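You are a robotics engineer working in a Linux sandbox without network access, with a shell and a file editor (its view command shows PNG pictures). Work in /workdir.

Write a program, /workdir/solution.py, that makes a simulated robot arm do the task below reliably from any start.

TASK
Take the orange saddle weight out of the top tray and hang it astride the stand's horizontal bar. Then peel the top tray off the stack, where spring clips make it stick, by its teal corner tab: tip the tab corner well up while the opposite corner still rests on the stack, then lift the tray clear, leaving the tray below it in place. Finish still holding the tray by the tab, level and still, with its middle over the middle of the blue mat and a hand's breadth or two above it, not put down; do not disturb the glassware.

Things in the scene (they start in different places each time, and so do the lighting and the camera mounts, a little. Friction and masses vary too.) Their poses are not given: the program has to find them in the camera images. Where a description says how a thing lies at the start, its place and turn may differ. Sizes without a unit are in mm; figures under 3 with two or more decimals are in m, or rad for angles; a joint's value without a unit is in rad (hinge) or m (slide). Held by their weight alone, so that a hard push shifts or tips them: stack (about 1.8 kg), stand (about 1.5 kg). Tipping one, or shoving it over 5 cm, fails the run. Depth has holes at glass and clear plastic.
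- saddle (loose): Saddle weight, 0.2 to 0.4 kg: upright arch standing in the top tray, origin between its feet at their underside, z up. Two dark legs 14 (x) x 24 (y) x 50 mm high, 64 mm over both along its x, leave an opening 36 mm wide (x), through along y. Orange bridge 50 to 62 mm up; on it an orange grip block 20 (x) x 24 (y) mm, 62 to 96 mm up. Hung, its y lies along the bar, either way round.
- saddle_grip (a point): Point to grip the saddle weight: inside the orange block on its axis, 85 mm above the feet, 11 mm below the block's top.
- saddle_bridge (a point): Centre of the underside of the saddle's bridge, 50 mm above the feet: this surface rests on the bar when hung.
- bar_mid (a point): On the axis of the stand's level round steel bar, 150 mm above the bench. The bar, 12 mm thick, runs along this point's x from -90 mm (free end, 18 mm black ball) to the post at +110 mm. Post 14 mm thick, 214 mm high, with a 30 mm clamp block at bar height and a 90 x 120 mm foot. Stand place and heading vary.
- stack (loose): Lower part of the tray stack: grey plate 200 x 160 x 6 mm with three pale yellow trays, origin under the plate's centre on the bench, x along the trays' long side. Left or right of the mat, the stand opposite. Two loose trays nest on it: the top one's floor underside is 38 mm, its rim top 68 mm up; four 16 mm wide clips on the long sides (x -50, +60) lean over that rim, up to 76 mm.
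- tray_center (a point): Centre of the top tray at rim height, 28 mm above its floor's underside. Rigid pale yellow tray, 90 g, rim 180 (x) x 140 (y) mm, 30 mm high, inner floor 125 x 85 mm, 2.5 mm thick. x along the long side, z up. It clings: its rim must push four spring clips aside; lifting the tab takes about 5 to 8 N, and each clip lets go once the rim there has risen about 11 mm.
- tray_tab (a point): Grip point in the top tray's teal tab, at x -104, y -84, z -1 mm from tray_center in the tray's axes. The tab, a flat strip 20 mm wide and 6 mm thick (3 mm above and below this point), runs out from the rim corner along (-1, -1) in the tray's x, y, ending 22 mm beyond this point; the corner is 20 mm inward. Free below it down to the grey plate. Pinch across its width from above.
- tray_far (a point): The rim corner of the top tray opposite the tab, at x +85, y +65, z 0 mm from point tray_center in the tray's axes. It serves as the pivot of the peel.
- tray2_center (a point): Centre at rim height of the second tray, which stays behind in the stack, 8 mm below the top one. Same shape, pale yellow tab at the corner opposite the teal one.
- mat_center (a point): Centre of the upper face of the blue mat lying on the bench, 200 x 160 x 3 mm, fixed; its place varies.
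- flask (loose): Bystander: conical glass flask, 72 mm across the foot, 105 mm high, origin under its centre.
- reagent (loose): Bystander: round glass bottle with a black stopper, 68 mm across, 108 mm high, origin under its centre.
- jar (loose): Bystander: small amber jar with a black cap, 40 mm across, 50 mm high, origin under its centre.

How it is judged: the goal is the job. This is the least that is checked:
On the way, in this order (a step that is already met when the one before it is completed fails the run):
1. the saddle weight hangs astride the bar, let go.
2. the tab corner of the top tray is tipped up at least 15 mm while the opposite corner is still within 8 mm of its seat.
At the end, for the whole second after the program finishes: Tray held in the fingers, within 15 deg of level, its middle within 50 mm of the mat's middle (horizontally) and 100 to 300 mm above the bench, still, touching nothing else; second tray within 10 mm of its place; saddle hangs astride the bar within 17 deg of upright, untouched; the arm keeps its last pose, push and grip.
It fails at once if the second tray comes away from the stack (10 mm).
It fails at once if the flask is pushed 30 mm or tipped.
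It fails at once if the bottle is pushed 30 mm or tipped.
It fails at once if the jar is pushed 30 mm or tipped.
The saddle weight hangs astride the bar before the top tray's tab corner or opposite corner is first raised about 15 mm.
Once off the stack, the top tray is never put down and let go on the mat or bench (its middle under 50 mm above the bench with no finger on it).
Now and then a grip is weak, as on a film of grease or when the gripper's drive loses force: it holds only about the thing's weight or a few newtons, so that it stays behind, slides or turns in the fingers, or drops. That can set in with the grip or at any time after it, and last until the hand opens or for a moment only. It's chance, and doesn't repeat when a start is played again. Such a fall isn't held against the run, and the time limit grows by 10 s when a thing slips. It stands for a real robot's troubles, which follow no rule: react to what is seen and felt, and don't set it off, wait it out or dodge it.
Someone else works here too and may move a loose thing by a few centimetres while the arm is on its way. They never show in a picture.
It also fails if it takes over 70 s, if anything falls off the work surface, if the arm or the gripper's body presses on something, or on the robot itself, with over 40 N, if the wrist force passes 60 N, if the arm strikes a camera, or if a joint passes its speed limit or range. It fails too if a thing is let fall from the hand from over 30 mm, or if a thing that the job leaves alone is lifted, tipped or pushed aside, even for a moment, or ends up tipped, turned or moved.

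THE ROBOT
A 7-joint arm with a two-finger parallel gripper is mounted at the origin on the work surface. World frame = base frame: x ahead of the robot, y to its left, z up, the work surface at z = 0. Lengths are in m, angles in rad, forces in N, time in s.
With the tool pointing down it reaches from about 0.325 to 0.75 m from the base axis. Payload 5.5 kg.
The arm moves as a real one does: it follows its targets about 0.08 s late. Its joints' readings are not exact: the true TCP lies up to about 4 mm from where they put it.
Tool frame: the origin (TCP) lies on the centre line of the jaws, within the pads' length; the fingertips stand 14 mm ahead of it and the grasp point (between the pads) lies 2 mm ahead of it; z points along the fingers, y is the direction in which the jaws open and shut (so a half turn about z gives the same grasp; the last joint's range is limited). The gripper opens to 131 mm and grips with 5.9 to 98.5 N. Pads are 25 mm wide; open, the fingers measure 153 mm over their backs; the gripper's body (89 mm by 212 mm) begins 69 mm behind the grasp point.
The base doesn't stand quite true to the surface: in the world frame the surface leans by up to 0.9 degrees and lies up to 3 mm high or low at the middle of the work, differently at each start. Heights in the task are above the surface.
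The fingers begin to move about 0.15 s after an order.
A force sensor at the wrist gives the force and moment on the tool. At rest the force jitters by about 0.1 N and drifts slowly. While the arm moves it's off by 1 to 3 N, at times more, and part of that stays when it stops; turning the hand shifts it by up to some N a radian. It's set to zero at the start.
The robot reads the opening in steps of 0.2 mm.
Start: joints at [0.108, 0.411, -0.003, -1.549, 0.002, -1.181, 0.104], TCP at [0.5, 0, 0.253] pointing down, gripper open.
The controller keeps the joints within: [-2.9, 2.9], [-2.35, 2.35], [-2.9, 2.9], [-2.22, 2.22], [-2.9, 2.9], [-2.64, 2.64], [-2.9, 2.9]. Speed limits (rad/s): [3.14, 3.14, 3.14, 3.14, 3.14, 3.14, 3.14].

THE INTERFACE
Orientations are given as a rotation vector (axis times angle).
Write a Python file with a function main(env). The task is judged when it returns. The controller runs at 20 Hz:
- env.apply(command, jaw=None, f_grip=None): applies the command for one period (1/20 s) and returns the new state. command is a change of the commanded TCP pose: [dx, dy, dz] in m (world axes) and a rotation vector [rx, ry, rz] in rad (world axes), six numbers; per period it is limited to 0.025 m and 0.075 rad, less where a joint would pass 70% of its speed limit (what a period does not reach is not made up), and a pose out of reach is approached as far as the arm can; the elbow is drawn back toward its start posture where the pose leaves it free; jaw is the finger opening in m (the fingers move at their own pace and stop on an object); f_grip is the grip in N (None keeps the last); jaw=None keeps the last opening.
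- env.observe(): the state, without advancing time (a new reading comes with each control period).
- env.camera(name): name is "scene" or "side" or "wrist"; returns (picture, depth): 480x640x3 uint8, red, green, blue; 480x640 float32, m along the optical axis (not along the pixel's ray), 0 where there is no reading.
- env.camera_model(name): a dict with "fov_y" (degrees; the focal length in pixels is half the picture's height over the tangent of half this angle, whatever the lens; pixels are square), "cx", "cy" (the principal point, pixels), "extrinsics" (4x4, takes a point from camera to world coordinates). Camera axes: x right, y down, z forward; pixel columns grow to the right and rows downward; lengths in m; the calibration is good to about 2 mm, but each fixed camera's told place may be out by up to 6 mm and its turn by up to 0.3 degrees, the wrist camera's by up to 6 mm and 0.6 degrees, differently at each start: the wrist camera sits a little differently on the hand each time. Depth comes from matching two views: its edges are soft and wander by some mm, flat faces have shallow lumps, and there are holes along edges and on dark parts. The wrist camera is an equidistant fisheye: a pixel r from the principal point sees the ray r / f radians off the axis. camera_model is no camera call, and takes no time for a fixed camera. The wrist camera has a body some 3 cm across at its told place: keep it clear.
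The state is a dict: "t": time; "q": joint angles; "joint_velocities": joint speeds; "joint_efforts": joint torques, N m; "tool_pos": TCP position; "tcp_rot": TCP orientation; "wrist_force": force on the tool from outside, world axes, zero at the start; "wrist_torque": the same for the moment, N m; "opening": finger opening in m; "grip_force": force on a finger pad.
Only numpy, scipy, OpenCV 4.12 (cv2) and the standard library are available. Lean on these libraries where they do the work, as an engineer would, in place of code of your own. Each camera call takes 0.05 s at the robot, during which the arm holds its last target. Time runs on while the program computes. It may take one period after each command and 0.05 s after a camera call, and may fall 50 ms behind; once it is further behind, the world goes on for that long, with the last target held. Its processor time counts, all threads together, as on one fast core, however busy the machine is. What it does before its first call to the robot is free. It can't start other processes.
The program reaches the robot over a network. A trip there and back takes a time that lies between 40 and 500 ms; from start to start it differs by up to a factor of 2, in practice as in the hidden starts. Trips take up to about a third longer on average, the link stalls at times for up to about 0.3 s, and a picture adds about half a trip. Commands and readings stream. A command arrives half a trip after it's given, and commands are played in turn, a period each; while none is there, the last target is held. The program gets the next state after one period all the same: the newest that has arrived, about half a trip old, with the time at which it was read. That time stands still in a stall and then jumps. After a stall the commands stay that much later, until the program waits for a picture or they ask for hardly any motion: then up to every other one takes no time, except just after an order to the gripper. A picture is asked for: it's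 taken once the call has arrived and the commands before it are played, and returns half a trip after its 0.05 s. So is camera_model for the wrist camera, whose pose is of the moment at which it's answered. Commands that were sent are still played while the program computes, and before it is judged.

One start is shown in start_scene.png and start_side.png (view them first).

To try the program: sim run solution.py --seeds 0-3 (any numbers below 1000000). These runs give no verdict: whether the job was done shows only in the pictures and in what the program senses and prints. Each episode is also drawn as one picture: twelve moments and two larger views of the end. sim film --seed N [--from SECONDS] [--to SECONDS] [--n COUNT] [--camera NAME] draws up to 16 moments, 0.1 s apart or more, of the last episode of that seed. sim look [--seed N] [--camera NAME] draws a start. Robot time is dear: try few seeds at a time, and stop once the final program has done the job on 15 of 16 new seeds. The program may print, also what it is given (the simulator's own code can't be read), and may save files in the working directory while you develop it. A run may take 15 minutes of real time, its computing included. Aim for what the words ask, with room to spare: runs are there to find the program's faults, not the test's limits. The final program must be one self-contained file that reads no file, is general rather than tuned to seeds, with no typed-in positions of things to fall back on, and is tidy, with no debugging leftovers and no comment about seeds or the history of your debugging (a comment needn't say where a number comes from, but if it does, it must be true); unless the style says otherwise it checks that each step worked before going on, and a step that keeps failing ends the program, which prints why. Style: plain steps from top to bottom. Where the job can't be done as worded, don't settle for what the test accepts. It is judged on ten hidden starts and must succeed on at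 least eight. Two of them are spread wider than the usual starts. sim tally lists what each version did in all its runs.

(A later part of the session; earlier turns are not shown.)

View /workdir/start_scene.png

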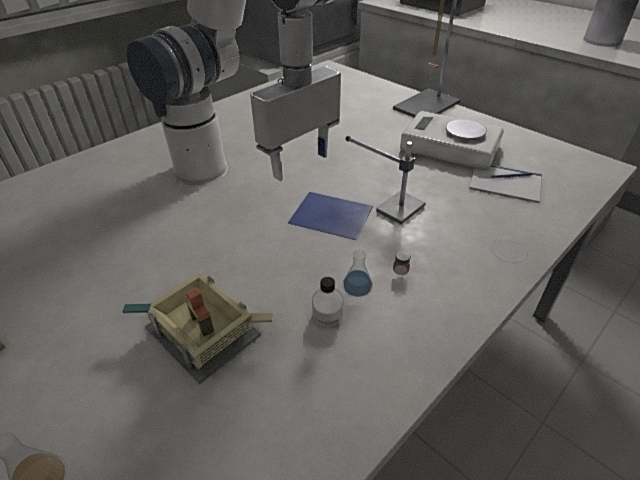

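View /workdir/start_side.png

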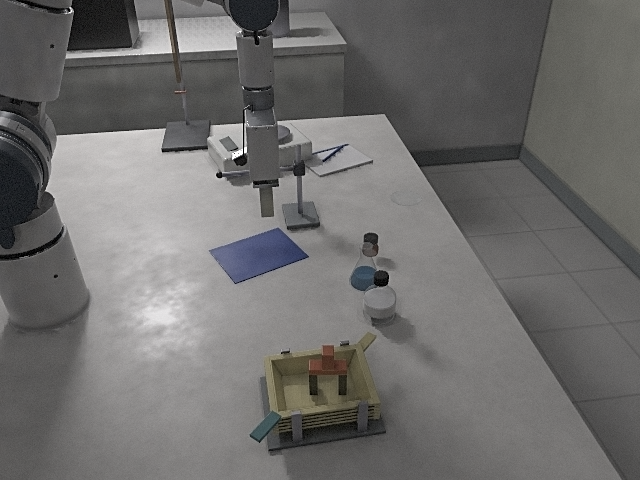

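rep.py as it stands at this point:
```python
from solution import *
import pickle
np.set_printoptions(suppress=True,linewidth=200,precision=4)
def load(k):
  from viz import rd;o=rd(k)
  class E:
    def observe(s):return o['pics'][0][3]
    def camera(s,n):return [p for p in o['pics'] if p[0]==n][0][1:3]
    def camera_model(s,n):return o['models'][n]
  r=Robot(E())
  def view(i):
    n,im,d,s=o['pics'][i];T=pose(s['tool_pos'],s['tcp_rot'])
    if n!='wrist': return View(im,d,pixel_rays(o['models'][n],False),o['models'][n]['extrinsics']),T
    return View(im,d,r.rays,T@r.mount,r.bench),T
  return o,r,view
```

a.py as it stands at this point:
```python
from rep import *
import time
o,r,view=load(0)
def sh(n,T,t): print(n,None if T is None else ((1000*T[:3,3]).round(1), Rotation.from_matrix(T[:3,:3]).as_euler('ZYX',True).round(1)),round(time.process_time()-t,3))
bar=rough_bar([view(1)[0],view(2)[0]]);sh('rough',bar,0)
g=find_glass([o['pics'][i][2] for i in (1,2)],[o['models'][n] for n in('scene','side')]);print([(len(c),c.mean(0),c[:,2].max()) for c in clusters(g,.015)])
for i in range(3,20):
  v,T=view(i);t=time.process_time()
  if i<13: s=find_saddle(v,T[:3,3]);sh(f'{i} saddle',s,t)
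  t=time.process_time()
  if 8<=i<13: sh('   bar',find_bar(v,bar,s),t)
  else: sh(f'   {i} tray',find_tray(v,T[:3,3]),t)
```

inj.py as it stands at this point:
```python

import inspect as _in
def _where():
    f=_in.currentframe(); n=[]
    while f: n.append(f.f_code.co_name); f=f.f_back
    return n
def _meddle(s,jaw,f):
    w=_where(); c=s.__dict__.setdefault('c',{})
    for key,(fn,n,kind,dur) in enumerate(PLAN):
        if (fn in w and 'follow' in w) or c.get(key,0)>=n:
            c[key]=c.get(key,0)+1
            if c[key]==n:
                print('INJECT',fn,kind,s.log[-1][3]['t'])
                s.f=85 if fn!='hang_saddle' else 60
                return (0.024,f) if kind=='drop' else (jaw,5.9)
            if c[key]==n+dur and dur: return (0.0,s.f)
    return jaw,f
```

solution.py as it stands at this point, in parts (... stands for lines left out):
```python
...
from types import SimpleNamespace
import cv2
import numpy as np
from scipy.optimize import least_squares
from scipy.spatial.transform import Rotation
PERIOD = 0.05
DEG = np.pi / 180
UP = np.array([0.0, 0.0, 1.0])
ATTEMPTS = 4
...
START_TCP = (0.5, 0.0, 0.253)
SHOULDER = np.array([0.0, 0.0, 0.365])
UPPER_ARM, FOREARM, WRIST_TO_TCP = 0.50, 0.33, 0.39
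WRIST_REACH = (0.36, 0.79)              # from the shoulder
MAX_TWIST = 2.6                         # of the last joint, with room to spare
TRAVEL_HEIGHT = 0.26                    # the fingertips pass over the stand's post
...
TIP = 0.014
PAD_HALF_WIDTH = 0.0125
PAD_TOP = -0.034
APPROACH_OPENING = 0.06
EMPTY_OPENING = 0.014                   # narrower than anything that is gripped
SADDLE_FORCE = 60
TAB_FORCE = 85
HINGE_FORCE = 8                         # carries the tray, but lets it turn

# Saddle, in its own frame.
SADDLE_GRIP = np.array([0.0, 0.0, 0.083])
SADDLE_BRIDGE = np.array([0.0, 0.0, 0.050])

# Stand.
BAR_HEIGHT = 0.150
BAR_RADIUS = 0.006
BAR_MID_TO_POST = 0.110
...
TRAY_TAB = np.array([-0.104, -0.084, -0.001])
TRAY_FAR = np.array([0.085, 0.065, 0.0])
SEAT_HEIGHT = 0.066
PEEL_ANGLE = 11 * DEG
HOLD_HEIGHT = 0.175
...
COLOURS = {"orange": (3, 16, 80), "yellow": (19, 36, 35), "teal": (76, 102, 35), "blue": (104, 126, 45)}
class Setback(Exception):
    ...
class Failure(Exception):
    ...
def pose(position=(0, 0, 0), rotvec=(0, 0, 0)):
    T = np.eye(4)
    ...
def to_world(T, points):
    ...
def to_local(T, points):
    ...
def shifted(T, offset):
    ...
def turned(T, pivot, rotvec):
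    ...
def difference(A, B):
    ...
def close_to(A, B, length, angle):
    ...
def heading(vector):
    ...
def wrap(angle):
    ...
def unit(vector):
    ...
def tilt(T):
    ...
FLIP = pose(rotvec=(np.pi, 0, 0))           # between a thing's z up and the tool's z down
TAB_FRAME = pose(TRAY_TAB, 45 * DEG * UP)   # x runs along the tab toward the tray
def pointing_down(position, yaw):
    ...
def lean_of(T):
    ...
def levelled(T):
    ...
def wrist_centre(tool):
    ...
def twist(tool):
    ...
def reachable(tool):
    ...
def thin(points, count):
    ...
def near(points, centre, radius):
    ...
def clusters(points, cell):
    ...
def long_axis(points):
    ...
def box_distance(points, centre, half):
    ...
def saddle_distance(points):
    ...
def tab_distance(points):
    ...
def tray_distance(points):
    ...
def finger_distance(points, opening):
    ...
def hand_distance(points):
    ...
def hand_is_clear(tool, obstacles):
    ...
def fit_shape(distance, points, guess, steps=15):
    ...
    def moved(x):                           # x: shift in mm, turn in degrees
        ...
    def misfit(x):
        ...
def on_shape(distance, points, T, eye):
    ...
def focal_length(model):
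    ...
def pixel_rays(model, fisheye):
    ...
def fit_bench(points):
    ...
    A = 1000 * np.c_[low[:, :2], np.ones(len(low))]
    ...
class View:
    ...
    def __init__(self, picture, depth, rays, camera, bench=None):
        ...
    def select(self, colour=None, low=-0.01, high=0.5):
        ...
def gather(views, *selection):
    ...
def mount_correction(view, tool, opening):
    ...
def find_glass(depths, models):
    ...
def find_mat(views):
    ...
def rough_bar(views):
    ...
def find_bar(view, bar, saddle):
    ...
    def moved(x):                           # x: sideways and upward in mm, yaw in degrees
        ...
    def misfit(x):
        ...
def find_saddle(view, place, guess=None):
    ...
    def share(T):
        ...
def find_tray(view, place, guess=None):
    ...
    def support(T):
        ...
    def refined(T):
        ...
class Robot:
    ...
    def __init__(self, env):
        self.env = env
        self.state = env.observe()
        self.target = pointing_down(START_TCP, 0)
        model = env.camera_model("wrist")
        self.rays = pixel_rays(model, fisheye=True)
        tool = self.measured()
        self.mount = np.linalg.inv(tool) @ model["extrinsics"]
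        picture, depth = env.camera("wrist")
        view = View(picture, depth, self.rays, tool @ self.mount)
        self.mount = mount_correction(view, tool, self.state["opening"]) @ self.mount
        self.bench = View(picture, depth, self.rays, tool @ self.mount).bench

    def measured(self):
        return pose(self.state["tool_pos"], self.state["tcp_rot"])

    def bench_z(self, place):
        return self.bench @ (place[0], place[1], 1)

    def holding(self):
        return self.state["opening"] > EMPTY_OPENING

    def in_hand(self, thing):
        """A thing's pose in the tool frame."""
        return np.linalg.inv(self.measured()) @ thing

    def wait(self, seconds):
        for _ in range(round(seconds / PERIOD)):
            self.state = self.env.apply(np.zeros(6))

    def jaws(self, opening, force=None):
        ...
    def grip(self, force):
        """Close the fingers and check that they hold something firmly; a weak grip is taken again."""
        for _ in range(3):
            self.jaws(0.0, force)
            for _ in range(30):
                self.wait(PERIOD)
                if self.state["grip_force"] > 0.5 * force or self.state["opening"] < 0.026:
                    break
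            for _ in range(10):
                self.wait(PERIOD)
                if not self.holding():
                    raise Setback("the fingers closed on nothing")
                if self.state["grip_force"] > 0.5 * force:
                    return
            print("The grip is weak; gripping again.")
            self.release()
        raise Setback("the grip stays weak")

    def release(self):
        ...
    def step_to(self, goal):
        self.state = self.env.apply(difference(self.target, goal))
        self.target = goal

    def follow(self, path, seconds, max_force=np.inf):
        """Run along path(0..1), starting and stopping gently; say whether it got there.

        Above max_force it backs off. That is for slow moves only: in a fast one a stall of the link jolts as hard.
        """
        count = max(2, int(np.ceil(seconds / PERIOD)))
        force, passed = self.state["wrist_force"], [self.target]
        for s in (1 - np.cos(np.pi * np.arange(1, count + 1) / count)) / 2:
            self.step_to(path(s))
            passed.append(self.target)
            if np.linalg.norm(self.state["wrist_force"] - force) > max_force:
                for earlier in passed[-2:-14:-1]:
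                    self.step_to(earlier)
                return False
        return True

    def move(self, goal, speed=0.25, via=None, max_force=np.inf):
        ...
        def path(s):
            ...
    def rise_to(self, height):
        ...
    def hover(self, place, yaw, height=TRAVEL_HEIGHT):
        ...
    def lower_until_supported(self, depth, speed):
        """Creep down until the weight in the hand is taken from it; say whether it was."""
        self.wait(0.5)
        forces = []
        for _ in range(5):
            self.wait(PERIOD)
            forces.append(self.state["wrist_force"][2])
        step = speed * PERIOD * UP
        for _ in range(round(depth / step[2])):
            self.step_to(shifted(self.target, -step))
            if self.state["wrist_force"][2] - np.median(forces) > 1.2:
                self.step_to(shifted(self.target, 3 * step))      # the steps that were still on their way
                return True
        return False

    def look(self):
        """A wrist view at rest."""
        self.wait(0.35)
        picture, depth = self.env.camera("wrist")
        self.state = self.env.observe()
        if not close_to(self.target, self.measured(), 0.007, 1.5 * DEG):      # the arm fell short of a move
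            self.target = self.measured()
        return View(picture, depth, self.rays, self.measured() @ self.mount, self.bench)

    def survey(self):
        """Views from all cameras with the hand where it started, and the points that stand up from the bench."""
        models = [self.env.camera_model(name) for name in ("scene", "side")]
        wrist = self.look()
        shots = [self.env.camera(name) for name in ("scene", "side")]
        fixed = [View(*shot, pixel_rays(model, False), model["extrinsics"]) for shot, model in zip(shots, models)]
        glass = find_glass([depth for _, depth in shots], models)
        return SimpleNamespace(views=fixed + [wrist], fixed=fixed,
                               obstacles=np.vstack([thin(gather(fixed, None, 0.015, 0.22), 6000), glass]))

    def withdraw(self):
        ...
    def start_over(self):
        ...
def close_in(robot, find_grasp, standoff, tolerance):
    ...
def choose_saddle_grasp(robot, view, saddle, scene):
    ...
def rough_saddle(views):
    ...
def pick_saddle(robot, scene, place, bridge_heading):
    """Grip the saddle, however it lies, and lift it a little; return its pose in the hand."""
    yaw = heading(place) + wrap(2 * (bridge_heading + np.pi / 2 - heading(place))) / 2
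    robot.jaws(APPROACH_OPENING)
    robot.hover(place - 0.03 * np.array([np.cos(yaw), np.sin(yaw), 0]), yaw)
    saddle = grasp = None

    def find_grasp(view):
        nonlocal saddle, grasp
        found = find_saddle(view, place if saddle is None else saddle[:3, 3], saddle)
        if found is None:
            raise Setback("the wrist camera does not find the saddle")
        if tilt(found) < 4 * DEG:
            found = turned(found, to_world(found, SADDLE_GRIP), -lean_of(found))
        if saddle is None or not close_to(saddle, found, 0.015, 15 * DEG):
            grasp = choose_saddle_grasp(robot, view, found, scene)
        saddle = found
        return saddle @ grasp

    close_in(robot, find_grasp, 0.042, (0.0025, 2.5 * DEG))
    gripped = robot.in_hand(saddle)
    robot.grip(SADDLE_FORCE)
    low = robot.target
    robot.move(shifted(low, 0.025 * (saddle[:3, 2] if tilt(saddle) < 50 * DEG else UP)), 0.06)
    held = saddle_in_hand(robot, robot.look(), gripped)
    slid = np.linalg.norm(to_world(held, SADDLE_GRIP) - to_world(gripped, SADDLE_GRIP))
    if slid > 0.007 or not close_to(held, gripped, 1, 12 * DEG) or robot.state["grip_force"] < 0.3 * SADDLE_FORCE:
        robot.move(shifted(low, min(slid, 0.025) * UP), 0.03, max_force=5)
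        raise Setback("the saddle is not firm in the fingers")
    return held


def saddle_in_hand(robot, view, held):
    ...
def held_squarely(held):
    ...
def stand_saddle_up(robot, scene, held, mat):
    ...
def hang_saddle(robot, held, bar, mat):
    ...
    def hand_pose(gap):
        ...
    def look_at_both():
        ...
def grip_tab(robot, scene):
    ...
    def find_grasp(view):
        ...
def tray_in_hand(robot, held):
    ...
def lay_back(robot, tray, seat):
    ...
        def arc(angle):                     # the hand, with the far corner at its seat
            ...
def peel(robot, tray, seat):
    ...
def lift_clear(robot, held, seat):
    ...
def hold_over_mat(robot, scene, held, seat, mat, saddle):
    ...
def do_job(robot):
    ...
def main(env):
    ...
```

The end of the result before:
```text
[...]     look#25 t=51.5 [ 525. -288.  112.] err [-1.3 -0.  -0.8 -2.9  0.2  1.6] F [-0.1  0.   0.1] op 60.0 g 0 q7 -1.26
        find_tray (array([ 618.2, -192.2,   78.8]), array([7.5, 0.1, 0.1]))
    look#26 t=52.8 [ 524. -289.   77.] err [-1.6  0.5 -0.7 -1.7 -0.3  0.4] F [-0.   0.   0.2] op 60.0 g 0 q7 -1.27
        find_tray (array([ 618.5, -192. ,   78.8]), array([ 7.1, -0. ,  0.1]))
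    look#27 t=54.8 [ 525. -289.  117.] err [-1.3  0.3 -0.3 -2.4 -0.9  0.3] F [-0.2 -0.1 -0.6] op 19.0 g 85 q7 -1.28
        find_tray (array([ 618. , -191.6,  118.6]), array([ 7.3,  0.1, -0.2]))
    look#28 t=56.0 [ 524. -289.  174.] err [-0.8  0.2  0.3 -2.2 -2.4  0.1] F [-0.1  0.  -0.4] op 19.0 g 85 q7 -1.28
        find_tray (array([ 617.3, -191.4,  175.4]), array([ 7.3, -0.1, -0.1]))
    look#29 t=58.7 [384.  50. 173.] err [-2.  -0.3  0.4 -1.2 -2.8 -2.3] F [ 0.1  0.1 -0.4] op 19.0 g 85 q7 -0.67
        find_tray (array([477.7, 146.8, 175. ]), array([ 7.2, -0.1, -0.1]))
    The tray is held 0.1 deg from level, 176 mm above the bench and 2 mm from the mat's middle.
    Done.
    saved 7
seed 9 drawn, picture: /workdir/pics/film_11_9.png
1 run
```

```bash
cd /workdir; sim film --seed 9 --from 31 --to 50 --n 12 --camera side; sed -n '/^def hang_saddle/,$p' solution.py
```

```text
picture: /workdir/pics/part_1_9.png
def hang_saddle(robot, held, bar, mat):
    """Carry the saddle to the bar, lower it on, let go and check how it hangs; return its pose."""

    def hand_pose(gap):
        hung = [pose(bar[:3, 3] + (BAR_RADIUS + gap) * UP - SADDLE_BRIDGE, (heading(bar[:3, 0]) + side) * UP)
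                for side in (np.pi / 2, -np.pi / 2)]
        return max((T @ np.linalg.inv(held) for T in hung), key=lambda tool: tool[:3, 0] @ bar[:3, 0])

    def look_at_both():
        nonlocal held, bar
        for _ in range(3):
            view = robot.look()
            held = saddle_in_hand(robot, view, held)
            found = find_bar(view, bar, robot.measured() @ held)
            if found is not None:
                bar = found
                return
        raise Failure("the wrist camera does not find the bar")

    high, close, between = 0.085, 0.058, 0.042      # gaps under the bridge; the legs are 0.050 long
    robot.rise_to(hand_pose(high)[2, 3] - 0.01)
    robot.move(hand_pose(high), 0.22, via=np.r_[mat[:2], hand_pose(high)[2, 3]])
    for _ in range(6):
        look_at_both()
        if not close_to(robot.target, hand_pose(close), 0.005, 4 * DEG):
            robot.move(hand_pose(close), 0.08)
        elif robot.move(hand_pose(between), 0.018, max_force=3):
            break
        else:
            robot.move(hand_pose(close), 0.05)
    else:
        raise Failure("the saddle's legs cannot be brought astride the bar")
    robot.move(hand_pose(0.014), 0.04, max_force=5)
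    look_at_both()
    robot.move(hand_pose(0.004), 0.02)
    if not robot.lower_until_supported(0.009, 0.004):
        print("The bar was not felt under the saddle; it is let go at the height seen.")
    saddle = robot.measured() @ held
    robot.release()
    robot.move(shifted(robot.target, 0.08 * UP), 0.15)

    view = robot.look()
    saddle = find_saddle(view, bar[:3, 3], saddle)
    if saddle is None:
        raise Setback("the saddle is not on the bar")
    found = find_bar(view, bar, saddle)
    along, across, above = to_local(bar if found is None else found, to_world(saddle, SADDLE_BRIDGE))
    if abs(along) > 0.06 or abs(across) > 0.012 or abs(above - BAR_RADIUS) > 0.006 or tilt(saddle) > 12 * DEG:
        raise Setback("the saddle does not hang straight on the bar")
    print(f"The saddle hangs {tilt(saddle) / DEG:.1f} deg from upright, {1000 * across:.1f} mm off centre.")
    return saddle


# ---------------------------------------------------------------- the tray

def grip_tab(robot, scene):
    """Pinch the teal tab wherever the tray is; return the tray's pose."""
    tabs, bodies = (clusters(gather(scene.views, colour, 0.004, 0.16), 0.012) for colour in ("teal", "yellow"))
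    if not bodies:
        raise Setback("no tray is to be seen")
    tabs = [tab for tab in tabs if len(tab) >= 10 and len(near(np.vstack(bodies), tab.mean(0), 0.06)) >= 20]
    if tabs:
        place = tabs[0].mean(0)
        yaw = heading(near(np.vstack(bodies), place, 0.09).mean(0) - place)
        yaw = heading(place) + np.clip(wrap(yaw - heading(place)), -2.2, 2.2)
        robot.hover(place, yaw)
    else:                                   # no tab seen from afar: look over the whole stack
        place = bodies[0].mean(0)
        robot.hover(place - 0.09 * unit(place), heading(place), 0.32)
    tray = None

    def find_grasp(view):
        nonlocal tray
        tray = find_tray(view, place if tray is None else to_world(tray, TRAY_TAB), tray)
        if tray is None:
            raise Setback("the wrist camera does not find the tray the right way up")
        grasp = tray @ TAB_FRAME @ FLIP
        if tilt(tray) > 10 * DEG:           # a tipped tray is pinched with the hand as upright as the tab allows
            grasp = grasp @ pose(rotvec=(0, np.arctan2(-grasp[2, 0], -grasp[2, 2]), 0))
        if tilt(grasp @ FLIP) > 45 * DEG or abs(twist(grasp)) > 2.8:
            raise Setback("the tab lies where it cannot be pinched")
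        return grasp

    close_in(robot, find_grasp, 0.035, (0.0015, 0.7 * DEG))
    robot.grip(TAB_FORCE)
    if robot.state["opening"] > 0.025:
        raise Setback("the fingers caught more than the tab")
    return tray


def tray_in_hand(robot, held):
    """Check that the tray is still held; return its pose, its pose in the hand, and whether it has shifted there."""
    for _ in range(2):
        view = robot.look()
        if not robot.holding():
            raise Setback("the tab has slipped from the fingers")
        tray = find_tray(view, robot.target[:3, 3], robot.measured() @ held)
        if tray is not None:
            now = robot.in_hand(tray)
            return tray, now, not close_to(held @ TAB_FRAME, now @ TAB_FRAME, 0.005, 4 * DEG)
    raise Failure("the tray in the hand is not to be seen")


def lay_back(robot, tray, seat):
    """Lay a tray that has shifted in the fingers back on the stack, letting it hinge, for a fresh grip."""
    tab, far = to_world(seat, TRAY_TAB), to_world(seat, TRAY_FAR)
    rest = shifted(seat @ TAB_FRAME @ FLIP, 0.016 * UP)
    if np.linalg.norm((to_world(tray, TRAY_FAR) - far)[:2]) > 0.04:
        length = np.linalg.norm(far - tab)
        inward = unit(far - tab)
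        robot.move(shifted(rest, np.r_[robot.target[:2, 3] - tab[:2], length + 0.05]), 0.12)
        tray, _, _ = tray_in_hand(robot, robot.in_hand(tray))
        droop = np.arcsin(np.clip((to_world(tray, TRAY_TAB) - to_world(tray, TRAY_FAR))[2] / length, 0, 1))

        def arc(angle):                     # the hand, with the far corner at its seat
            return shifted(rest, length * ((1 - np.cos(angle)) * inward + np.sin(angle) * UP))

        robot.move(shifted(arc(droop), (robot.target[2, 3] - arc(droop)[2, 3]) * UP), 0.12)
        robot.move(arc(droop), 0.06, max_force=6)
        robot.jaws(0.0, HINGE_FORCE)
        robot.follow(lambda s: arc((1 - s) * droop), 1 + 2 * droop, max_force=8)
    else:
        lie = to_world(tray, TRAY_TAB) - robot.measured()[:3, 3]
        robot.jaws(0.0, HINGE_FORCE)
        robot.move(shifted(rest, -lie), 0.06, max_force=8)
    raise Setback("the tray shifted in the fingers and is laid back on the stack")


def peel(robot, tray, seat):
    """Tip the tray up about its far corner; return its pose in the hand."""
    start, far, held = robot.target, to_world(tray, TRAY_FAR), robot.in_hand(tray)
    lever = to_world(tray, TRAY_TAB) - far
    angle = max(0, PEEL_ANGLE - np.arcsin(unit(lever)[2]))
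    robot.follow(lambda s: turned(start, far, s * angle * unit(np.cross(lever, UP))), 2.0)
    tray, held, slipped = tray_in_hand(robot, held)
    tab_up, far_up = (to_world(tray, point)[2] - to_world(seat, point)[2] for point in (TRAY_TAB, TRAY_FAR))
    if slipped or tab_up < 0.03:
        lay_back(robot, tray, seat)
    print(f"The tab is {1000 * tab_up:.0f} mm up, the far corner {1000 * far_up:.1f} mm.")
    return held


def lift_clear(robot, held, seat):
    """Draw the tray out of the last clip, then level it above the glassware; return its pose in the hand."""
    robot.move(shifted(robot.target, 0.04 * UP), 0.04)
    tray, held, slipped = tray_in_hand(robot, held)
    if slipped and np.linalg.norm((tray[:3, 3] - seat[:3, 3])[:2]) < 0.05:
        lay_back(robot, tray, seat)
    goal = levelled(tray)
    goal[2, 3] = robot.bench_z(goal[:, 3]) + HOLD_HEIGHT
    robot.move(goal @ np.linalg.inv(held), 0.12)
    return held


def hold_over_mat(robot, scene, held, seat, mat, saddle):
    """Bring the tray level over the mat, clear of the stand, and see that it stays so."""
    stand = np.vstack([scene.obstacles[scene.obstacles[:, 2] > 0.142],
                       to_world(saddle, np.mgrid[-0.03:0.031:0.01, 0:0.001:1, 0:0.1:0.01].reshape(3, -1).T)])
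    goal, shifts = None, 0
    for _ in range(6):
        tray, held, slipped = tray_in_hand(robot, held)
        if goal is not None and not slipped and close_to(tray, goal, 0.015, 4 * DEG):
            print(f"The tray is held {tilt(tray) / DEG:.1f} deg from level, "
                  f"{1000 * (tray[2, 3] - robot.bench_z(mat)):.0f} mm above the bench and "
                  f"{1000 * np.linalg.norm(tray[:2, 3] - mat[:2]):.0f} mm from the mat's middle.")
            return
        shifts += slipped
        if slipped and (goal is None or shifts > 1 or tilt(held @ FLIP) > 60 * DEG):
            lay_back(robot, tray, seat)
        if slipped:                         # lift its far end off the bench and see whether the grip holds again
            robot.move(shifted(robot.target, max(0.02, 0.06 - to_world(tray, TRAY_FAR)[2]) * UP), 0.08)
            goal = shifted(goal, UP)
            continue
        options = []
        for height in (HOLD_HEIGHT, 0.27):
            for turn in np.arange(-120, 121, 10) * DEG:
                option = pose(np.r_[mat[:2], robot.bench_z(mat) + height], (heading(levelled(tray)[:3, 0]) + turn) * UP)
                tool = option @ np.linalg.inv(held)
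                gaps = box_distance(to_local(option, stand), (0, 0, -0.013), (0.09, 0.07, 0.015))
                if reachable(tool) and np.sum(gaps < 0.025) < 4 and hand_is_clear(tool, stand):
                    options.append((abs(turn) + 20 * height, option))
        if not options:
            raise Failure("there is no room to hold the tray over the mat")
        goal = min(options, key=lambda option: option[0])[1]
        robot.rise_to((goal @ np.linalg.inv(held))[2, 3] - 0.01)
        robot.move(goal @ np.linalg.inv(held), 0.18)
    raise Failure("the tray will not stay level")


# ---------------------------------------------------------------- the job

def do_job(robot):
    # 1. See where things are.
    scene = robot.survey()
    mat = find_mat(scene.views)
    bar = rough_bar(scene.fixed)

    # 2. Hang the saddle on the bar.
    for _ in range(ATTEMPTS + 1):
        try:
            held = pick_saddle(robot, scene, *rough_saddle(scene.views))
            while not held_squarely(held):
                held = pick_saddle(robot, scene, *stand_saddle_up(robot, scene, held, mat))
            saddle = hang_saddle(robot, held, bar, mat)
            break
        except Setback as reason:
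            print(f"Saddle: {reason}.")
            scene = robot.start_over()
    else:
        raise Failure("the saddle could not be hung")

    # 3. Peel the top tray off and hold it over the mat.
    seat = None
    for _ in range(ATTEMPTS):
        try:
            tray = grip_tab(robot, scene)
            far = to_world(tray, TRAY_FAR)
            seated = abs(far[2] - robot.bench_z(far) - SEAT_HEIGHT) < 0.008
            if seat is None or (seated and tilt(tray) < 2 * DEG):
                seat = tray
            held = peel(robot, tray, seat) if seated else robot.in_hand(tray)
            held = lift_clear(robot, held, seat)
            hold_over_mat(robot, scene, held, seat, mat, saddle)
            return
        except Setback as reason:
            print(f"Tray: {reason}.")
            scene = robot.start_over()
    raise Failure("the tray could not be brought over the mat")


def main(env):
    try:
        do_job(Robot(env))
        print("Done.")
    except Failure as reason:
        print(f"Stopped: {reason}.")
```

View /workdir/pics/part_1_9.png

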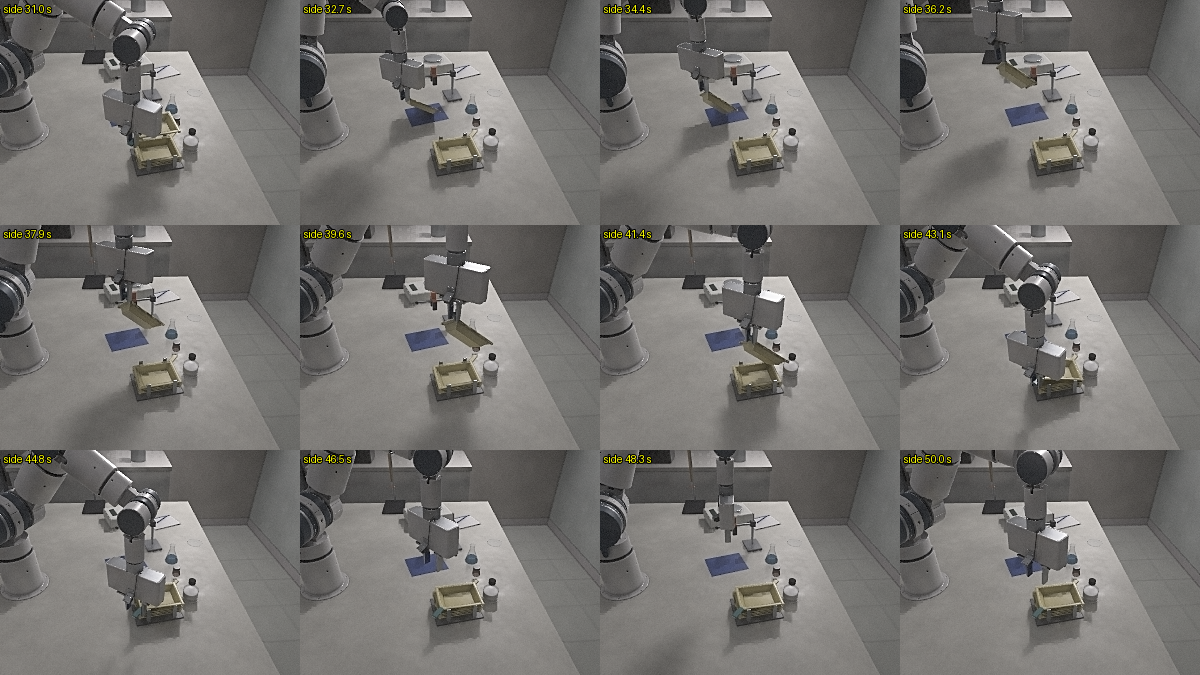

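```bash
cd /workdir; python3 - <<'E'
s=open('solution.py').read()
def rep(a,b):
    global s
    assert s.count(a)==1,a
    s=s.replace(a,b)
rep('''        self.target = pointing_down(START_TCP, 0)
''','''        self.target = pointing_down(START_TCP, 0)
        self.has_moved = False
''')
rep('''        self.target = goal

''','''        self.target, self.has_moved = goal, True

''')
rep('''        """Run along path(0..1), starting and stopping gently; say whether it got there.

        Above max_force it backs off. That is for slow moves only: in a fast one a stall of the link jolts as hard.
        """''','''        """Run along path(0..1), starting and stopping gently; say whether it got there.

        With max_force it backs off on a bump, or on losing what it holds. That is for slow moves only:
        in a fast one a stall of the link jolts as hard as a bump.
        """''')
rep('''        force, passed = self.state["wrist_force"], [self.target]
''','''        force, passed = self.state["wrist_force"], [self.target]
        watch_grip = np.isfinite(max_force) and self.holding()
''')
rep('''            if np.linalg.norm(self.state["wrist_force"] - force) > max_force:
''','''            if np.linalg.norm(self.state["wrist_force"] - force) > max_force or (watch_grip and not self.holding()):
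''')
rep('''            if self.state["wrist_force"][2] - np.median(forces) > 1.2:
''','''            if self.state["wrist_force"][2] - np.median(forces) > 1.2 or not self.holding():
''')
rep('''    def look(self):
        """A wrist view at rest."""
        self.wait(0.35)
        picture, depth = self.env.camera("wrist")
        self.state = self.env.observe()
        if not close_to(self.target, self.measured(), 0.007, 1.5 * DEG):      # the arm fell short of a move
            self.target = self.measured()
''','''    def look(self):
        """A wrist view at rest."""
        for pause in (0.35, 0.6):
            self.wait(pause)
            picture, depth = self.env.camera("wrist")
            self.state = self.env.observe()
            if not self.has_moved or close_to(self.target, self.measured(), 0.004, 0.7 * DEG):
                break
        else:                               # the arm fell short of a move: go on from where it is
            self.target = self.measured()
''')
rep('''    def holding(self):
        return self.state["opening"] > EMPTY_OPENING
''','''    def holding(self):
        return self.state["opening"] > EMPTY_OPENING

    def grip_is_weak(self):
        return self.state["grip_force"] < WEAK_FORCE
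''')
rep("HINGE_FORCE = 8  ","WEAK_FORCE = 25\nHINGE_FORCE = 8  ")
rep('''if self.state["grip_force"] > 0.5 * force or self.state["opening"] < 0.026:''','''if not self.grip_is_weak() or self.state["opening"] < 0.026:''')
rep('''                if self.state["grip_force"] > 0.5 * force:
''','''                if not self.grip_is_weak():
''')
rep('''robot.state["grip_force"] < 0.3 * SADDLE_FORCE''','robot.grip_is_weak()')
rep("fixed + [wrist], fixed=fixed,","fixed + [wrist],")
rep("rough_bar(scene.fixed)","rough_bar(scene.views)")
rep("let go and check how it hangs; return its pose.","let go and check how it hangs; return the bar's pose.")
a=s.index("    robot.move(hand_pose(0.014)");b=s.index("    saddle = robot.measured() @ held\n    robot.release()")
s=s[:a]+'''    for _ in range(3):
        robot.move(hand_pose(0.014), 0.04, max_force=5)
        look_at_both()
        if not robot.move(hand_pose(0.004), 0.02, max_force=5):
            continue
        felt = robot.lower_until_supported(0.009, 0.004)
        look_at_both()
        _, across, above = to_local(bar, to_world(robot.measured() @ held, SADDLE_BRIDGE))
        if abs(across) < 0.0025 and above - BAR_RADIUS < (0.005 if felt else 0.002):
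            break
    else:
        raise Failure("the saddle cannot be seated on the bar")
'''+s[b:]
rep('''    along, across, above = to_local(bar if found is None else found, to_world(saddle, SADDLE_BRIDGE))
''','''    bar = bar if found is None else found
    along, across, above = to_local(bar, to_world(saddle, SADDLE_BRIDGE))
''')
rep('''mm off centre.")
    return saddle''','''mm off centre.")
    return bar''')
rep('''        if tilt(grasp @ FLIP) > 45 * DEG or abs(twist(grasp)) > 2.8:
''','''        blocked = grasp[2, 3] < 0.05 and not hand_is_clear(grasp, scene.obstacles)      # only if it has fallen
        if blocked or tilt(grasp @ FLIP) > 45 * DEG or abs(twist(grasp)) > 2.8:
''')
a=s.index("def tray_in_hand(");b=s.index("def peel(")
s=s[:a]+'''def tray_in_hand(robot, held):
    """Check that the tray is still held; return its pose, its pose in the hand, and whether it has slipped there."""
    for _ in range(2):
        view = robot.look()
        if not robot.holding():
            raise Setback("the tab has slipped from the fingers")
        tray = find_tray(view, robot.target[:3, 3], robot.measured() @ held)
        if tray is not None:
            now = robot.in_hand(tray)
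            return tray, now, robot.grip_is_weak() or not close_to(held @ TAB_FRAME, now @ TAB_FRAME, 0.005, 4 * DEG)
    raise Failure("the tray in the hand is not to be seen")


def over_seat(tray, seat):
    return np.linalg.norm((to_world(tray, TRAY_FAR) - to_world(seat, TRAY_FAR))[:2]) < 0.04


def lay_back(robot, tray, seat):
    """Lay a tray that has slipped in the fingers back on the stack, letting it hinge, for a fresh grip."""
    hand = seat @ TAB_FRAME @ FLIP
    if over_seat(tray, seat):
        offset = robot.measured()[:3, 3] - to_world(tray, TRAY_TAB)
        robot.jaws(0.0, HINGE_FORCE)
        robot.move(shifted(hand, offset + 0.016 * UP), 0.06, max_force=8)
    else:
        robot.rise_to(0.37)                 # even hanging straight down it now clears the glassware
        tray, _, _ = tray_in_hand(robot, robot.in_hand(tray))
        lever = robot.measured()[:3, 3] - to_world(tray, TRAY_FAR)
        droop = np.arcsin(unit(lever)[2])
        if droop < 65 * DEG:                # its far corner goes on top of the clips
            pivot, last = to_world(seat, TRAY_FAR + 0.016 * UP), 0
        else:                               # too steep to turn there: it is stood in the tray below
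            pivot, last = to_world(seat, np.array([0.050, 0.032, -0.027])), 19 * DEG

        def arc(angle):
            outward = -(seat @ TAB_FRAME)[:3, 0]
            place = pivot + np.linalg.norm(lever) * (np.cos(angle) * outward + np.sin(angle) * UP)
            return shifted(hand, place - hand[:3, 3])

        robot.move(shifted(arc(droop), (robot.target[2, 3] - arc(droop)[2, 3]) * UP), 0.15)
        robot.move(arc(droop), 0.08, max_force=8)
        robot.jaws(0.0, HINGE_FORCE)
        robot.follow(lambda s: arc(droop + s * (last - droop)), 1 + 2 * droop, max_force=8)
    raise Setback("the tray slipped in the fingers and is laid back on the stack")


'''+s[b:]
rep("if slipped and np.linalg.norm((tray[:3, 3] - seat[:3, 3])[:2]) < 0.05:","if slipped and over_seat(tray, seat):")
a=s.index("def hold_over_mat(");b=s.index("# ---------------------------------------------------------------- the job")
s=s[:a]+'''def choose_hold(robot, tray, held, mat, bar):
    """The hand pose that holds the tray level over the mat, clear of the stand, with the least turning."""
    outline = [(x, 0) for x in np.arange(-0.1, 0.13, 0.02)] + [(x, y) for x in (0, 0.11) for y in (-0.04, 0.04)]
    stand = to_world(bar, np.array([(x, y, z) for x, y in outline for z in (-0.04, 0, 0.03, 0.06)]))
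    for height in (HOLD_HEIGHT, 0.275):
        for turn in sorted(np.arange(-120, 121, 10) * DEG, key=abs):
            goal = pose(np.r_[mat[:2], robot.bench_z(mat) + height], (heading(levelled(tray)[:3, 0]) + turn) * UP)
            tool = goal @ np.linalg.inv(held)
            gap = min(box_distance(to_local(goal, stand), (0, 0, -0.013), (0.09, 0.07, 0.015)).min(),
                      finger_distance(to_local(tool, stand), 0.02).min())
            if reachable(tool) and gap > 0.025 and hand_distance(to_local(tool, stand)).min() > 0.012:
                return tool
    raise Failure("there is no room to hold the tray over the mat")


def hold_over_mat(robot, held, seat, mat, bar):
    """Bring the tray level over the mat and see that it stays so."""
    slips = 0
    for _ in range(6):
        tray, held, slipped = tray_in_hand(robot, held)
        off_centre, height = np.linalg.norm(tray[:2, 3] - mat[:2]), tray[2, 3] - robot.bench_z(mat)
        slips += slipped
        if slipped and (slips > 1 or robot.grip_is_weak() or over_seat(tray, seat) or tilt(held @ FLIP) > 60 * DEG):
            lay_back(robot, tray, seat)
        elif slipped:                       # lift its far end off the bench and see whether the grip holds again
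            robot.move(shifted(robot.target, max(0.02, 0.06 - to_world(tray, TRAY_FAR)[2]) * UP), 0.08)
        elif tilt(tray) < 4 * DEG and off_centre < 0.015 and height > HOLD_HEIGHT - 0.02:
            print(f"The tray is held {tilt(tray) / DEG:.1f} deg from level, {1000 * height:.0f} mm above the bench "
                  f"and {1000 * off_centre:.0f} mm from the mat's middle.")
            return
        else:
            tool = choose_hold(robot, tray, held, mat, bar)
            robot.rise_to(tool[2, 3] - 0.02)
            robot.move(tool, 0.18)
    raise Failure("the tray will not stay level")


'''+s[b:]
rep('''            while not held_squarely(held):
                held = pick_saddle(robot, scene, *stand_saddle_up(robot, scene, held, mat))
            saddle = hang_saddle(robot, held, bar, mat)
''','''            if not held_squarely(held):
                held = pick_saddle(robot, scene, *stand_saddle_up(robot, scene, held, mat))
            if not held_squarely(held):
                raise Failure("the saddle will not stand up")
            bar = hang_saddle(robot, held, bar, mat)
''')
rep("hold_over_mat(robot, scene, held, seat, mat, saddle)\n","hold_over_mat(robot, held, seat, mat, bar)\n")
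rep("range(ATTEMPTS + 1)","range(ATTEMPTS)")
open('solution.py','w').write(s)
E
cat > a.py <<'E'
from rep import *
import glob
for k in range(len(glob.glob('d/r*'))):
  o,r,view=load(k);n=[p[0] for p in o['pics']];i=n.index('scene');V=[view(i)[0],view(i+1)[0],view(0)[0]]
  f=lambda T:(T[:3,3].round(3),round(heading(T[:3,0])/DEG))
  out=[]
  for vs in (V,V[:1],V[1:2]):
    try: out.append(f(rough_bar(vs)))
    except Failure: out.append(None)
  print(k,out,find_mat(V),[len(v.select('teal',.004,.16)) for v in V],[len(c) for c in clusters(gather(V,'orange',.004,.22),.012)[:3]])
E
python3 a.py
sed -i "s/return (0.024,f) if kind=='drop' else (jaw,5.9)/return (0.024,f) if kind=='drop' else (0.0206,5.9) if kind=='flick' else (jaw,5.9)/; s/if c\[key\]==n+dur and dur: return (0.0,s.f)/if c[key]==n+dur and dur: return (0.0,5.9 if kind=='flick' else s.f)/" inj.py
mk(){ (cat solution.py wrap.py inj.py; echo "PLAN=$1") > dev.py; }; mk "[('hang_saddle',32,'drop',5)]"; sim run dev.py --seeds 10-11 | grep -v "find_tray\|find_bar"; 
```

```text
0 [(array([0.611, 0.338, 0.145]), -6), None, (array([0.611, 0.341, 0.143]), -6)] [0.5497 0.0904 0.003 ] [150, 251, 458] [2717, 2, 2]
1 [(array([0.438, 0.211, 0.151]), -11), (array([0.439, 0.212, 0.144]), -11), None] [ 0.5182 -0.0349 -0.0006] [124, 225, 431] [2559, 5, 4]
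2 [(array([ 0.503, -0.287,  0.157]), -14), (array([ 0.504, -0.293,  0.163]), -10), (array([ 0.499, -0.296,  0.155]), -10)] [ 0.6146 -0.0298  0.0061] [50, 0, 717] [1584, 5, 1]
3 [(array([ 0.606, -0.333,  0.148]), -14), (array([ 0.606, -0.333,  0.147]), -14), (array([ 0.607, -0.334,  0.149]), -14)] [ 0.4835 -0.0825  0.0009] [56, 7, 886] [2253, 13, 4]
4 [(array([0.631, 0.315, 0.156]), -15), (array([0.631, 0.312, 0.155]), -15), (array([0.632, 0.325, 0.156]), -18)] [0.5209 0.0074 0.0018] [146, 342, 17] [1885, 7]
5 [(array([ 0.676, -0.215,  0.154]), -9), (array([ 0.677, -0.221,  0.154]), -5), (array([ 0.672, -0.219,  0.156]), -7)] [ 0.5776 -0.0807  0.0043] [1, 92, 914] [2264]
6 [(array([ 0.602, -0.333,  0.151]), -4), (array([ 0.613, -0.329,  0.151]), -4), (array([ 0.599, -0.335,  0.151]), -5)] [0.5657 0.0021 0.0022] [46, 0, 702] [1626]
7 [(array([0.547, 0.306, 0.152]), 13), (array([0.549, 0.313, 0.149]), 9), (array([0.542, 0.314, 0.149]), 10)] [0.4792 0.1476 0.0025] [136, 240, 468] [2611, 1]
seed 10: ran (28.96 s, 0.57 s of it while the program computed)
  peaks (forces smoothed over 0.04 s; joint_speed as a share of its limit): {'wrist_N': 3.95, 'joint_speed': 0.35}
  printed:
        mount_correction (array([ 4.2,  2.8, -0.5]), array([0., 0., 0.]))
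    look#1 t=0.8 [497.   1. 250.] err [-3.3  0.8 -2.8  0.9  6.9  0.8] F [ 0.  -0.1  0. ] op 131.1 g 0 q7 0.10
        rough_bar (array([ 578.9, -257.2,  152.8]), array([11.4,  0. ,  0. ]))
    look#4 t=3.0 [583. 180. 260.] err [ 0.1 -0.1 -0.2 -1.  -1.   1. ] F [-0.1 -0.2 -0.2] op 60.0 g 0 q7 -0.56
        find_saddle (array([595.7, 214.2,  43.2]), array([148.2,  -1.3,  -0.8]))
    look#5 t=4.5 [597. 211. 168.] err [-0.1 -0.8 -0.1 -1.8 -0.7 -0.4] F [ 0.  -0.5  0.2] op 60.0 g 0 q7 -0.48
        find_saddle (array([595.1, 214.8,  43.9]), array([147. ,  -1.2,  -0.3]))
    look#6 t=6.1 [595. 213. 125.] err [-1.5 -0.5 -1.5 -1.2  2.5 -0.8] F [-0.3 -0.4 -0.2] op 60.0 g 0 q7 -0.47
        find_saddle (array([594.1, 212.9,  42.6]), array([146.4,  -1.1,   0.1]))
    look#7 t=7.6 [596. 215. 152.] err [-0.   1.3 -0.1  1.8 -0.6  1.5] F [-0.  -0.1 -2.3] op 19.8 g 60 q7 -0.48
        find_saddle (array([595.7, 213.6,  69.3]), array([146.8,  -0.6,   0.2]))
    INJECT hang_saddle drop 9.1417
    look#8 t=11.2 [ 580. -257.  274.] err [ 0.6  0.3 -2.5  1.2  2.2  0.6] F [-0.2 -0.3 -0.3] op 0.5 g 0 q7 -0.51
    Saddle: the saddle has slipped from the fingers.
    look#9 t=13.7 [500.  -0. 260.] err [ 0.  -0.3 -0.4 -0.4 -0.2 -0.4] F [-0.1 -0.3 -0. ] op 60.0 g 0 q7 0.10
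    look#12 t=16.0 [412.  89. 260.] err [ 0.  -0.8  0.1 -1.9 -2.1  1.2] F [ 0.1 -0.6  0. ] op 60.0 g 0 q7 -0.85
        find_saddle (array([492.1,  97. ,  37.2]), array([  -2.1,   88. , -165.1]))
    Saddle: the saddle lies where it cannot be gripped.
    look#13 t=18.1 [501.   0. 259.] err [ 1.   0.3 -1.   0.8  0.  -1.1] F [-0.2 -0.3 -0.1] op 60.0 g 0 q7 0.07
    look#16 t=20.5 [412.  89. 260.] err [-0.7 -0.6  0.  -1.4 -0.7  1.3] F [ 0.  -0.5  0.1] op 60.0 g 0 q7 -0.88
        find_saddle (array([491.3,  97.5,  37.1]), array([  12.8,   88. , -149.5]))
    Saddle: the saddle lies where it cannot be gripped.
    look#17 t=22.6 [501.   0. 259.] err [ 1.   0.2 -1.   0.7 -0.5 -0.8] F [-0.2 -0.4 -0.1] op 60.0 g 0 q7 0.06
    look#20 t=24.9 [411.  90. 260.] err [-0.7 -0.7  0.1 -1.8 -0.7  1.4] F [ 0.2 -0.2  0.1] op 60.0 g 0 q7 -0.86
        find_saddle (array([490.8,  97.5,  37.2]), array([   2. ,   88. , -160.1]))
    Saddle: the saddle lies where it cannot be gripped.
    look#21 t=27.2 [501.   0. 259.] err [ 0.8  0.2 -1.4  0.6  0.7 -0.8] F [-0.1 -0.3  0.1] op 60.0 g 0 q7 0.05
    Stopped: the saddle could not be hung.
    saved 8
seed 11: ran (64.6 s, 0.5 s of it while the program computed)
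  peaks (forces smoothed over 0.04 s; joint_speed as a share of its limit): {'wrist_N': 16.76, 'joint_speed': 0.69}
  printed:
        mount_correction (array([ 5.6, -3. ,  0.6]), array([0., 0., 0.]))
    look#1 t=0.7 [500.   1. 252.] err [ 0.   1.  -0.7  1.6  0.2  0.6] F [-0.1 -0.2  0. ] op 131.1 g 0 q7 0.10
        rough_bar (array([ 440.3, -322.3,  154.5]), array([-14.9,   0. ,   0. ]))
    look#4 t=3.3 [532. 221. 260.] err [ 0.2  0.1 -0.2 -0.6 -1.1  0.9] F [ 0.3  0.  -0.1] op 60.0 g 0 q7 -0.82
        find_saddle (array([535.5, 259.4,  36.1]), array([166.7,   0.7,   0.2]))
    look#5 t=4.9 [534. 259. 161.] err [-0.2 -0.8 -0.5 -1.6 -0.1 -0.6] F [0.3 0.1 0.2] op 60.0 g 0 q7 -0.70
        find_saddle (array([535.4, 260. ,  36.2]), array([167.7,   0.8,   0.3]))
    look#6 t=6.2 [533. 260. 118.] err [-1.5 -0.7 -1.4 -1.5  2.3  0.3] F [ 0.3 -0.1 -0. ] op 60.0 g 0 q7 -0.73
        find_saddle (array([535.5, 259.4,  36.1]), array([167.5,   1.1,   0.3]))
    look#7 t=7.7 [535. 261. 145.] err [ 0.3  0.2  0.5  0.8 -1.6  0.1] F [ 0.4  0.  -2.1] op 19.8 g 59 q7 -0.74
        find_saddle (array([536.1, 259.2,  62.5]), array([167.6,   0.4,   0.3]))
    INJECT hang_saddle drop 9.25
    look#8 t=12.1 [ 441. -322.  276.] err [ 0.   0.3 -1.3  1.5  2.1  0.4] F [ 0.1 -0.1  0.3] op 0.5 g 0 q7 -0.33
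    Saddle: the saddle has slipped from the fingers.
    look#9 t=14.7 [501.   1. 259.] err [ 0.7  0.6 -0.6  0.2 -1.2  1.2] F [-0.1  0.1  0.3] op 60.0 g 0 q7 0.11
    look#12 t=16.6 [587.  63. 259.] err [ 0.3  0.6 -1.4 -0.   1.5  0.6] F [-0.2 -0.2  0.1] op 60.0 g 0 q7 1.03
        find_saddle (array([572.7,  98.9,  11.2]), array([28. ,  2.6, 87.7]))
    look#13 t=19.9 [626.   1.  53.] err [-0.2 -0.1 -0.7 -2.5 -1.1  1.3] F [-0.1 -0.5 -0.1] op 60.0 g 0 q7 1.12
        find_saddle (array([575.8,  99. ,  11.4]), array([28.9,  2.7, 87.4]))
    look#14 t=21.3 [615.  27.  23.] err [-0.8  0.8 -0.8 -1.3 -0.5  2.2] F [ 0.1 -0.3 -0.1] op 60.0 g 0 q7 1.09
        find_saddle (array([576.1,  99.1,  11.6]), array([28.2,  2.9, 87.2]))
    look#15 t=22.9 [616.  27.  49.] err [-0.2  0.1  0.3 -2.3 -1.5  0.9] F [ 0.2 -0.3 -2.4] op 19.8 g 60 q7 1.10
        find_saddle (array([574. ,  97.2,  32.2]), array([29. ,  3.1, 84.7]))
    look#16 t=27.8 [599. -29. 120.] err [ 0.1 -1.8  0.9 -0.4 -3.2 -2. ] F [-0.3 -0.2 -1.6] op 19.8 g 60 q7 2.00
        find_saddle (array([604.4, -36.8,  36.5]), array([44.2,  0.2, -0.2]))
    The saddle had fallen over and is stood up on the mat.
    look#17 t=34.3 [584. -11. 258.] err [-0.6  1.  -2.5 -1.3  3.2  2.5] F [-0.5 -0.1 -0.6] op 60.0 g 0 q7 0.82
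        find_saddle (array([606.8, -33.9,  -1.5]), array([-135.8,   -0.2,    0.1]))
    look#18 t=35.9 [606. -33. 120.] err [-1.1  0.2 -3.1 -1.5  3.1  1.6] F [-0.4 -0.  -0.2] op 60.0 g 0 q7 0.82
        find_saddle (array([607.4, -32.1,  -0.2]), array([-136.3,   -0.4,    0.7]))
    look#19 t=37.3 [606. -31.  80.] err [-1.   0.1 -2.5 -1.5  2.1  1. ] F [-0.4  0.  -0. ] op 60.0 g 0 q7 0.86
        find_saddle (array([607.6, -32.1,   0. ]), array([-135.5,   -0.2,    0.5]))
    look#20 t=38.7 [608. -31. 108.] err [ 0.8  0.2  0.  -1.4 -3.   0.9] F [-0.1 -0.1 -2. ] op 19.8 g 60 q7 0.88
        find_saddle (array([609.2, -31.2,  26.6]), array([-136.5,   -0.4,    0.2]))
    look#21 t=41.9 [ 439. -322.  277.] err [-0.1 -0.   0.2 -1.4 -2.6  1.2] F [-0.3 -0.2 -2.3] op 19.8 g 60 q7 -0.25
        find_saddle (array([ 440.3, -322.9,  195.7]), array([-104.3,   -0.6,    0.1]))
    look#22 t=42.9 [ 438. -321.  242.] err [-0.5  0.2 -0.8 -0.4 -0.6  1.4] F [-0.2 -0.4 -2.1] op 19.8 g 60 q7 -0.32
        find_saddle (array([ 438.7, -322.4,  160.7]), array([-99.9,  -0.6,  -0.1]))
    look#23 t=45.1 [ 438. -322.  198.] err [-0.4  0.3 -0.6 -0.3 -1.5  0.8] F [-0.1 -0.4 -2.3] op 19.8 g 60 q7 -0.34
        find_saddle (array([ 438.7, -323.3,  117.1]), array([-99.6,  -0.4,   0.2]))
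    look#24 t=48.1 [ 438. -321.  185.] err [-0.1  0.1 -0.3 -0.8 -2.1  0.9] F [-1.4  1.7  6.3] op 19.8 g 60 q7 -0.34
        find_saddle (array([ 439.3, -320.9,  103.7]), array([-100. ,   -0.4,   -0.1]))
    look#25 t=49.8 [ 438. -321.  264.] err [-0.5  0.4 -1.3  0.7 -0.7  0.7] F [-0.3 -0.   0. ] op 60.0 g 0 q7 -0.33
        find_saddle (array([ 440.2, -321.5,  104.2]), array([-99.7,   0.1,   0.6]))
    The saddle hangs 0.6 deg from upright, 0.7 mm off centre.
    look#26 t=52.4 [397. 196. 260.] err [ 0.3 -0.2 -0.3 -0.3 -2.9  0.7] F [ 0.1 -0.1  0. ] op 60.0 g 0 q7 0.11
    look#27 t=54.3 [384. 193.  94.] err [-0.5 -0.2 -0.3  0.9 -2.2  0.9] F [-0.1  0.1  0.2] op 60.0 g 0 q7 0.13
    look#28 t=55.5 [386. 195.  59.] err [-0.7 -0.2 -0.8  0.7 -1.5  0.9] F [-0.1  0.   0.4] op 60.0 g 0 q7 0.09
    look#29 t=58.5 [390. 197. 108.] err [-0.3 -0.1 -0.6  0.7 -0.8  0.9] F [-1.8 -2.2  0.2] op 19.0 g 85 q7 0.05
    The tab is 49 mm up, the far corner -0.1 mm.
    look#30 t=60.0 [390. 197. 148.] err [-0.2  0.2 -0.4  1.1 -1.7  1.1] F [-0.  -0.1 -0.8] op 19.0 g 85 q7 0.05
    look#31 t=61.0 [389. 196. 168.] err [ 0.8  0.3  0.4  1.9 -3.1 -0.7] F [ 0.  -0.1 -0.8] op 19.0 g 85 q7 0.05
    look#32 t=63.1 [483. -84. 170.] err [-0.3  0.6 -1.6  1.   0.2  3.7] F [ 0.1 -0.1 -0.7] op 19.0 g 85 q7 -0.63
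    The tray is held 0.1 deg from level, 173 mm above the bench and 1 mm from the mat's middle.
    Done.
    saved 9
seed 10 drawn, picture: /workdir/pics/film_13_10.png
seed 11 drawn, picture: /workdir/pics/film_13_11.png
2 run
```

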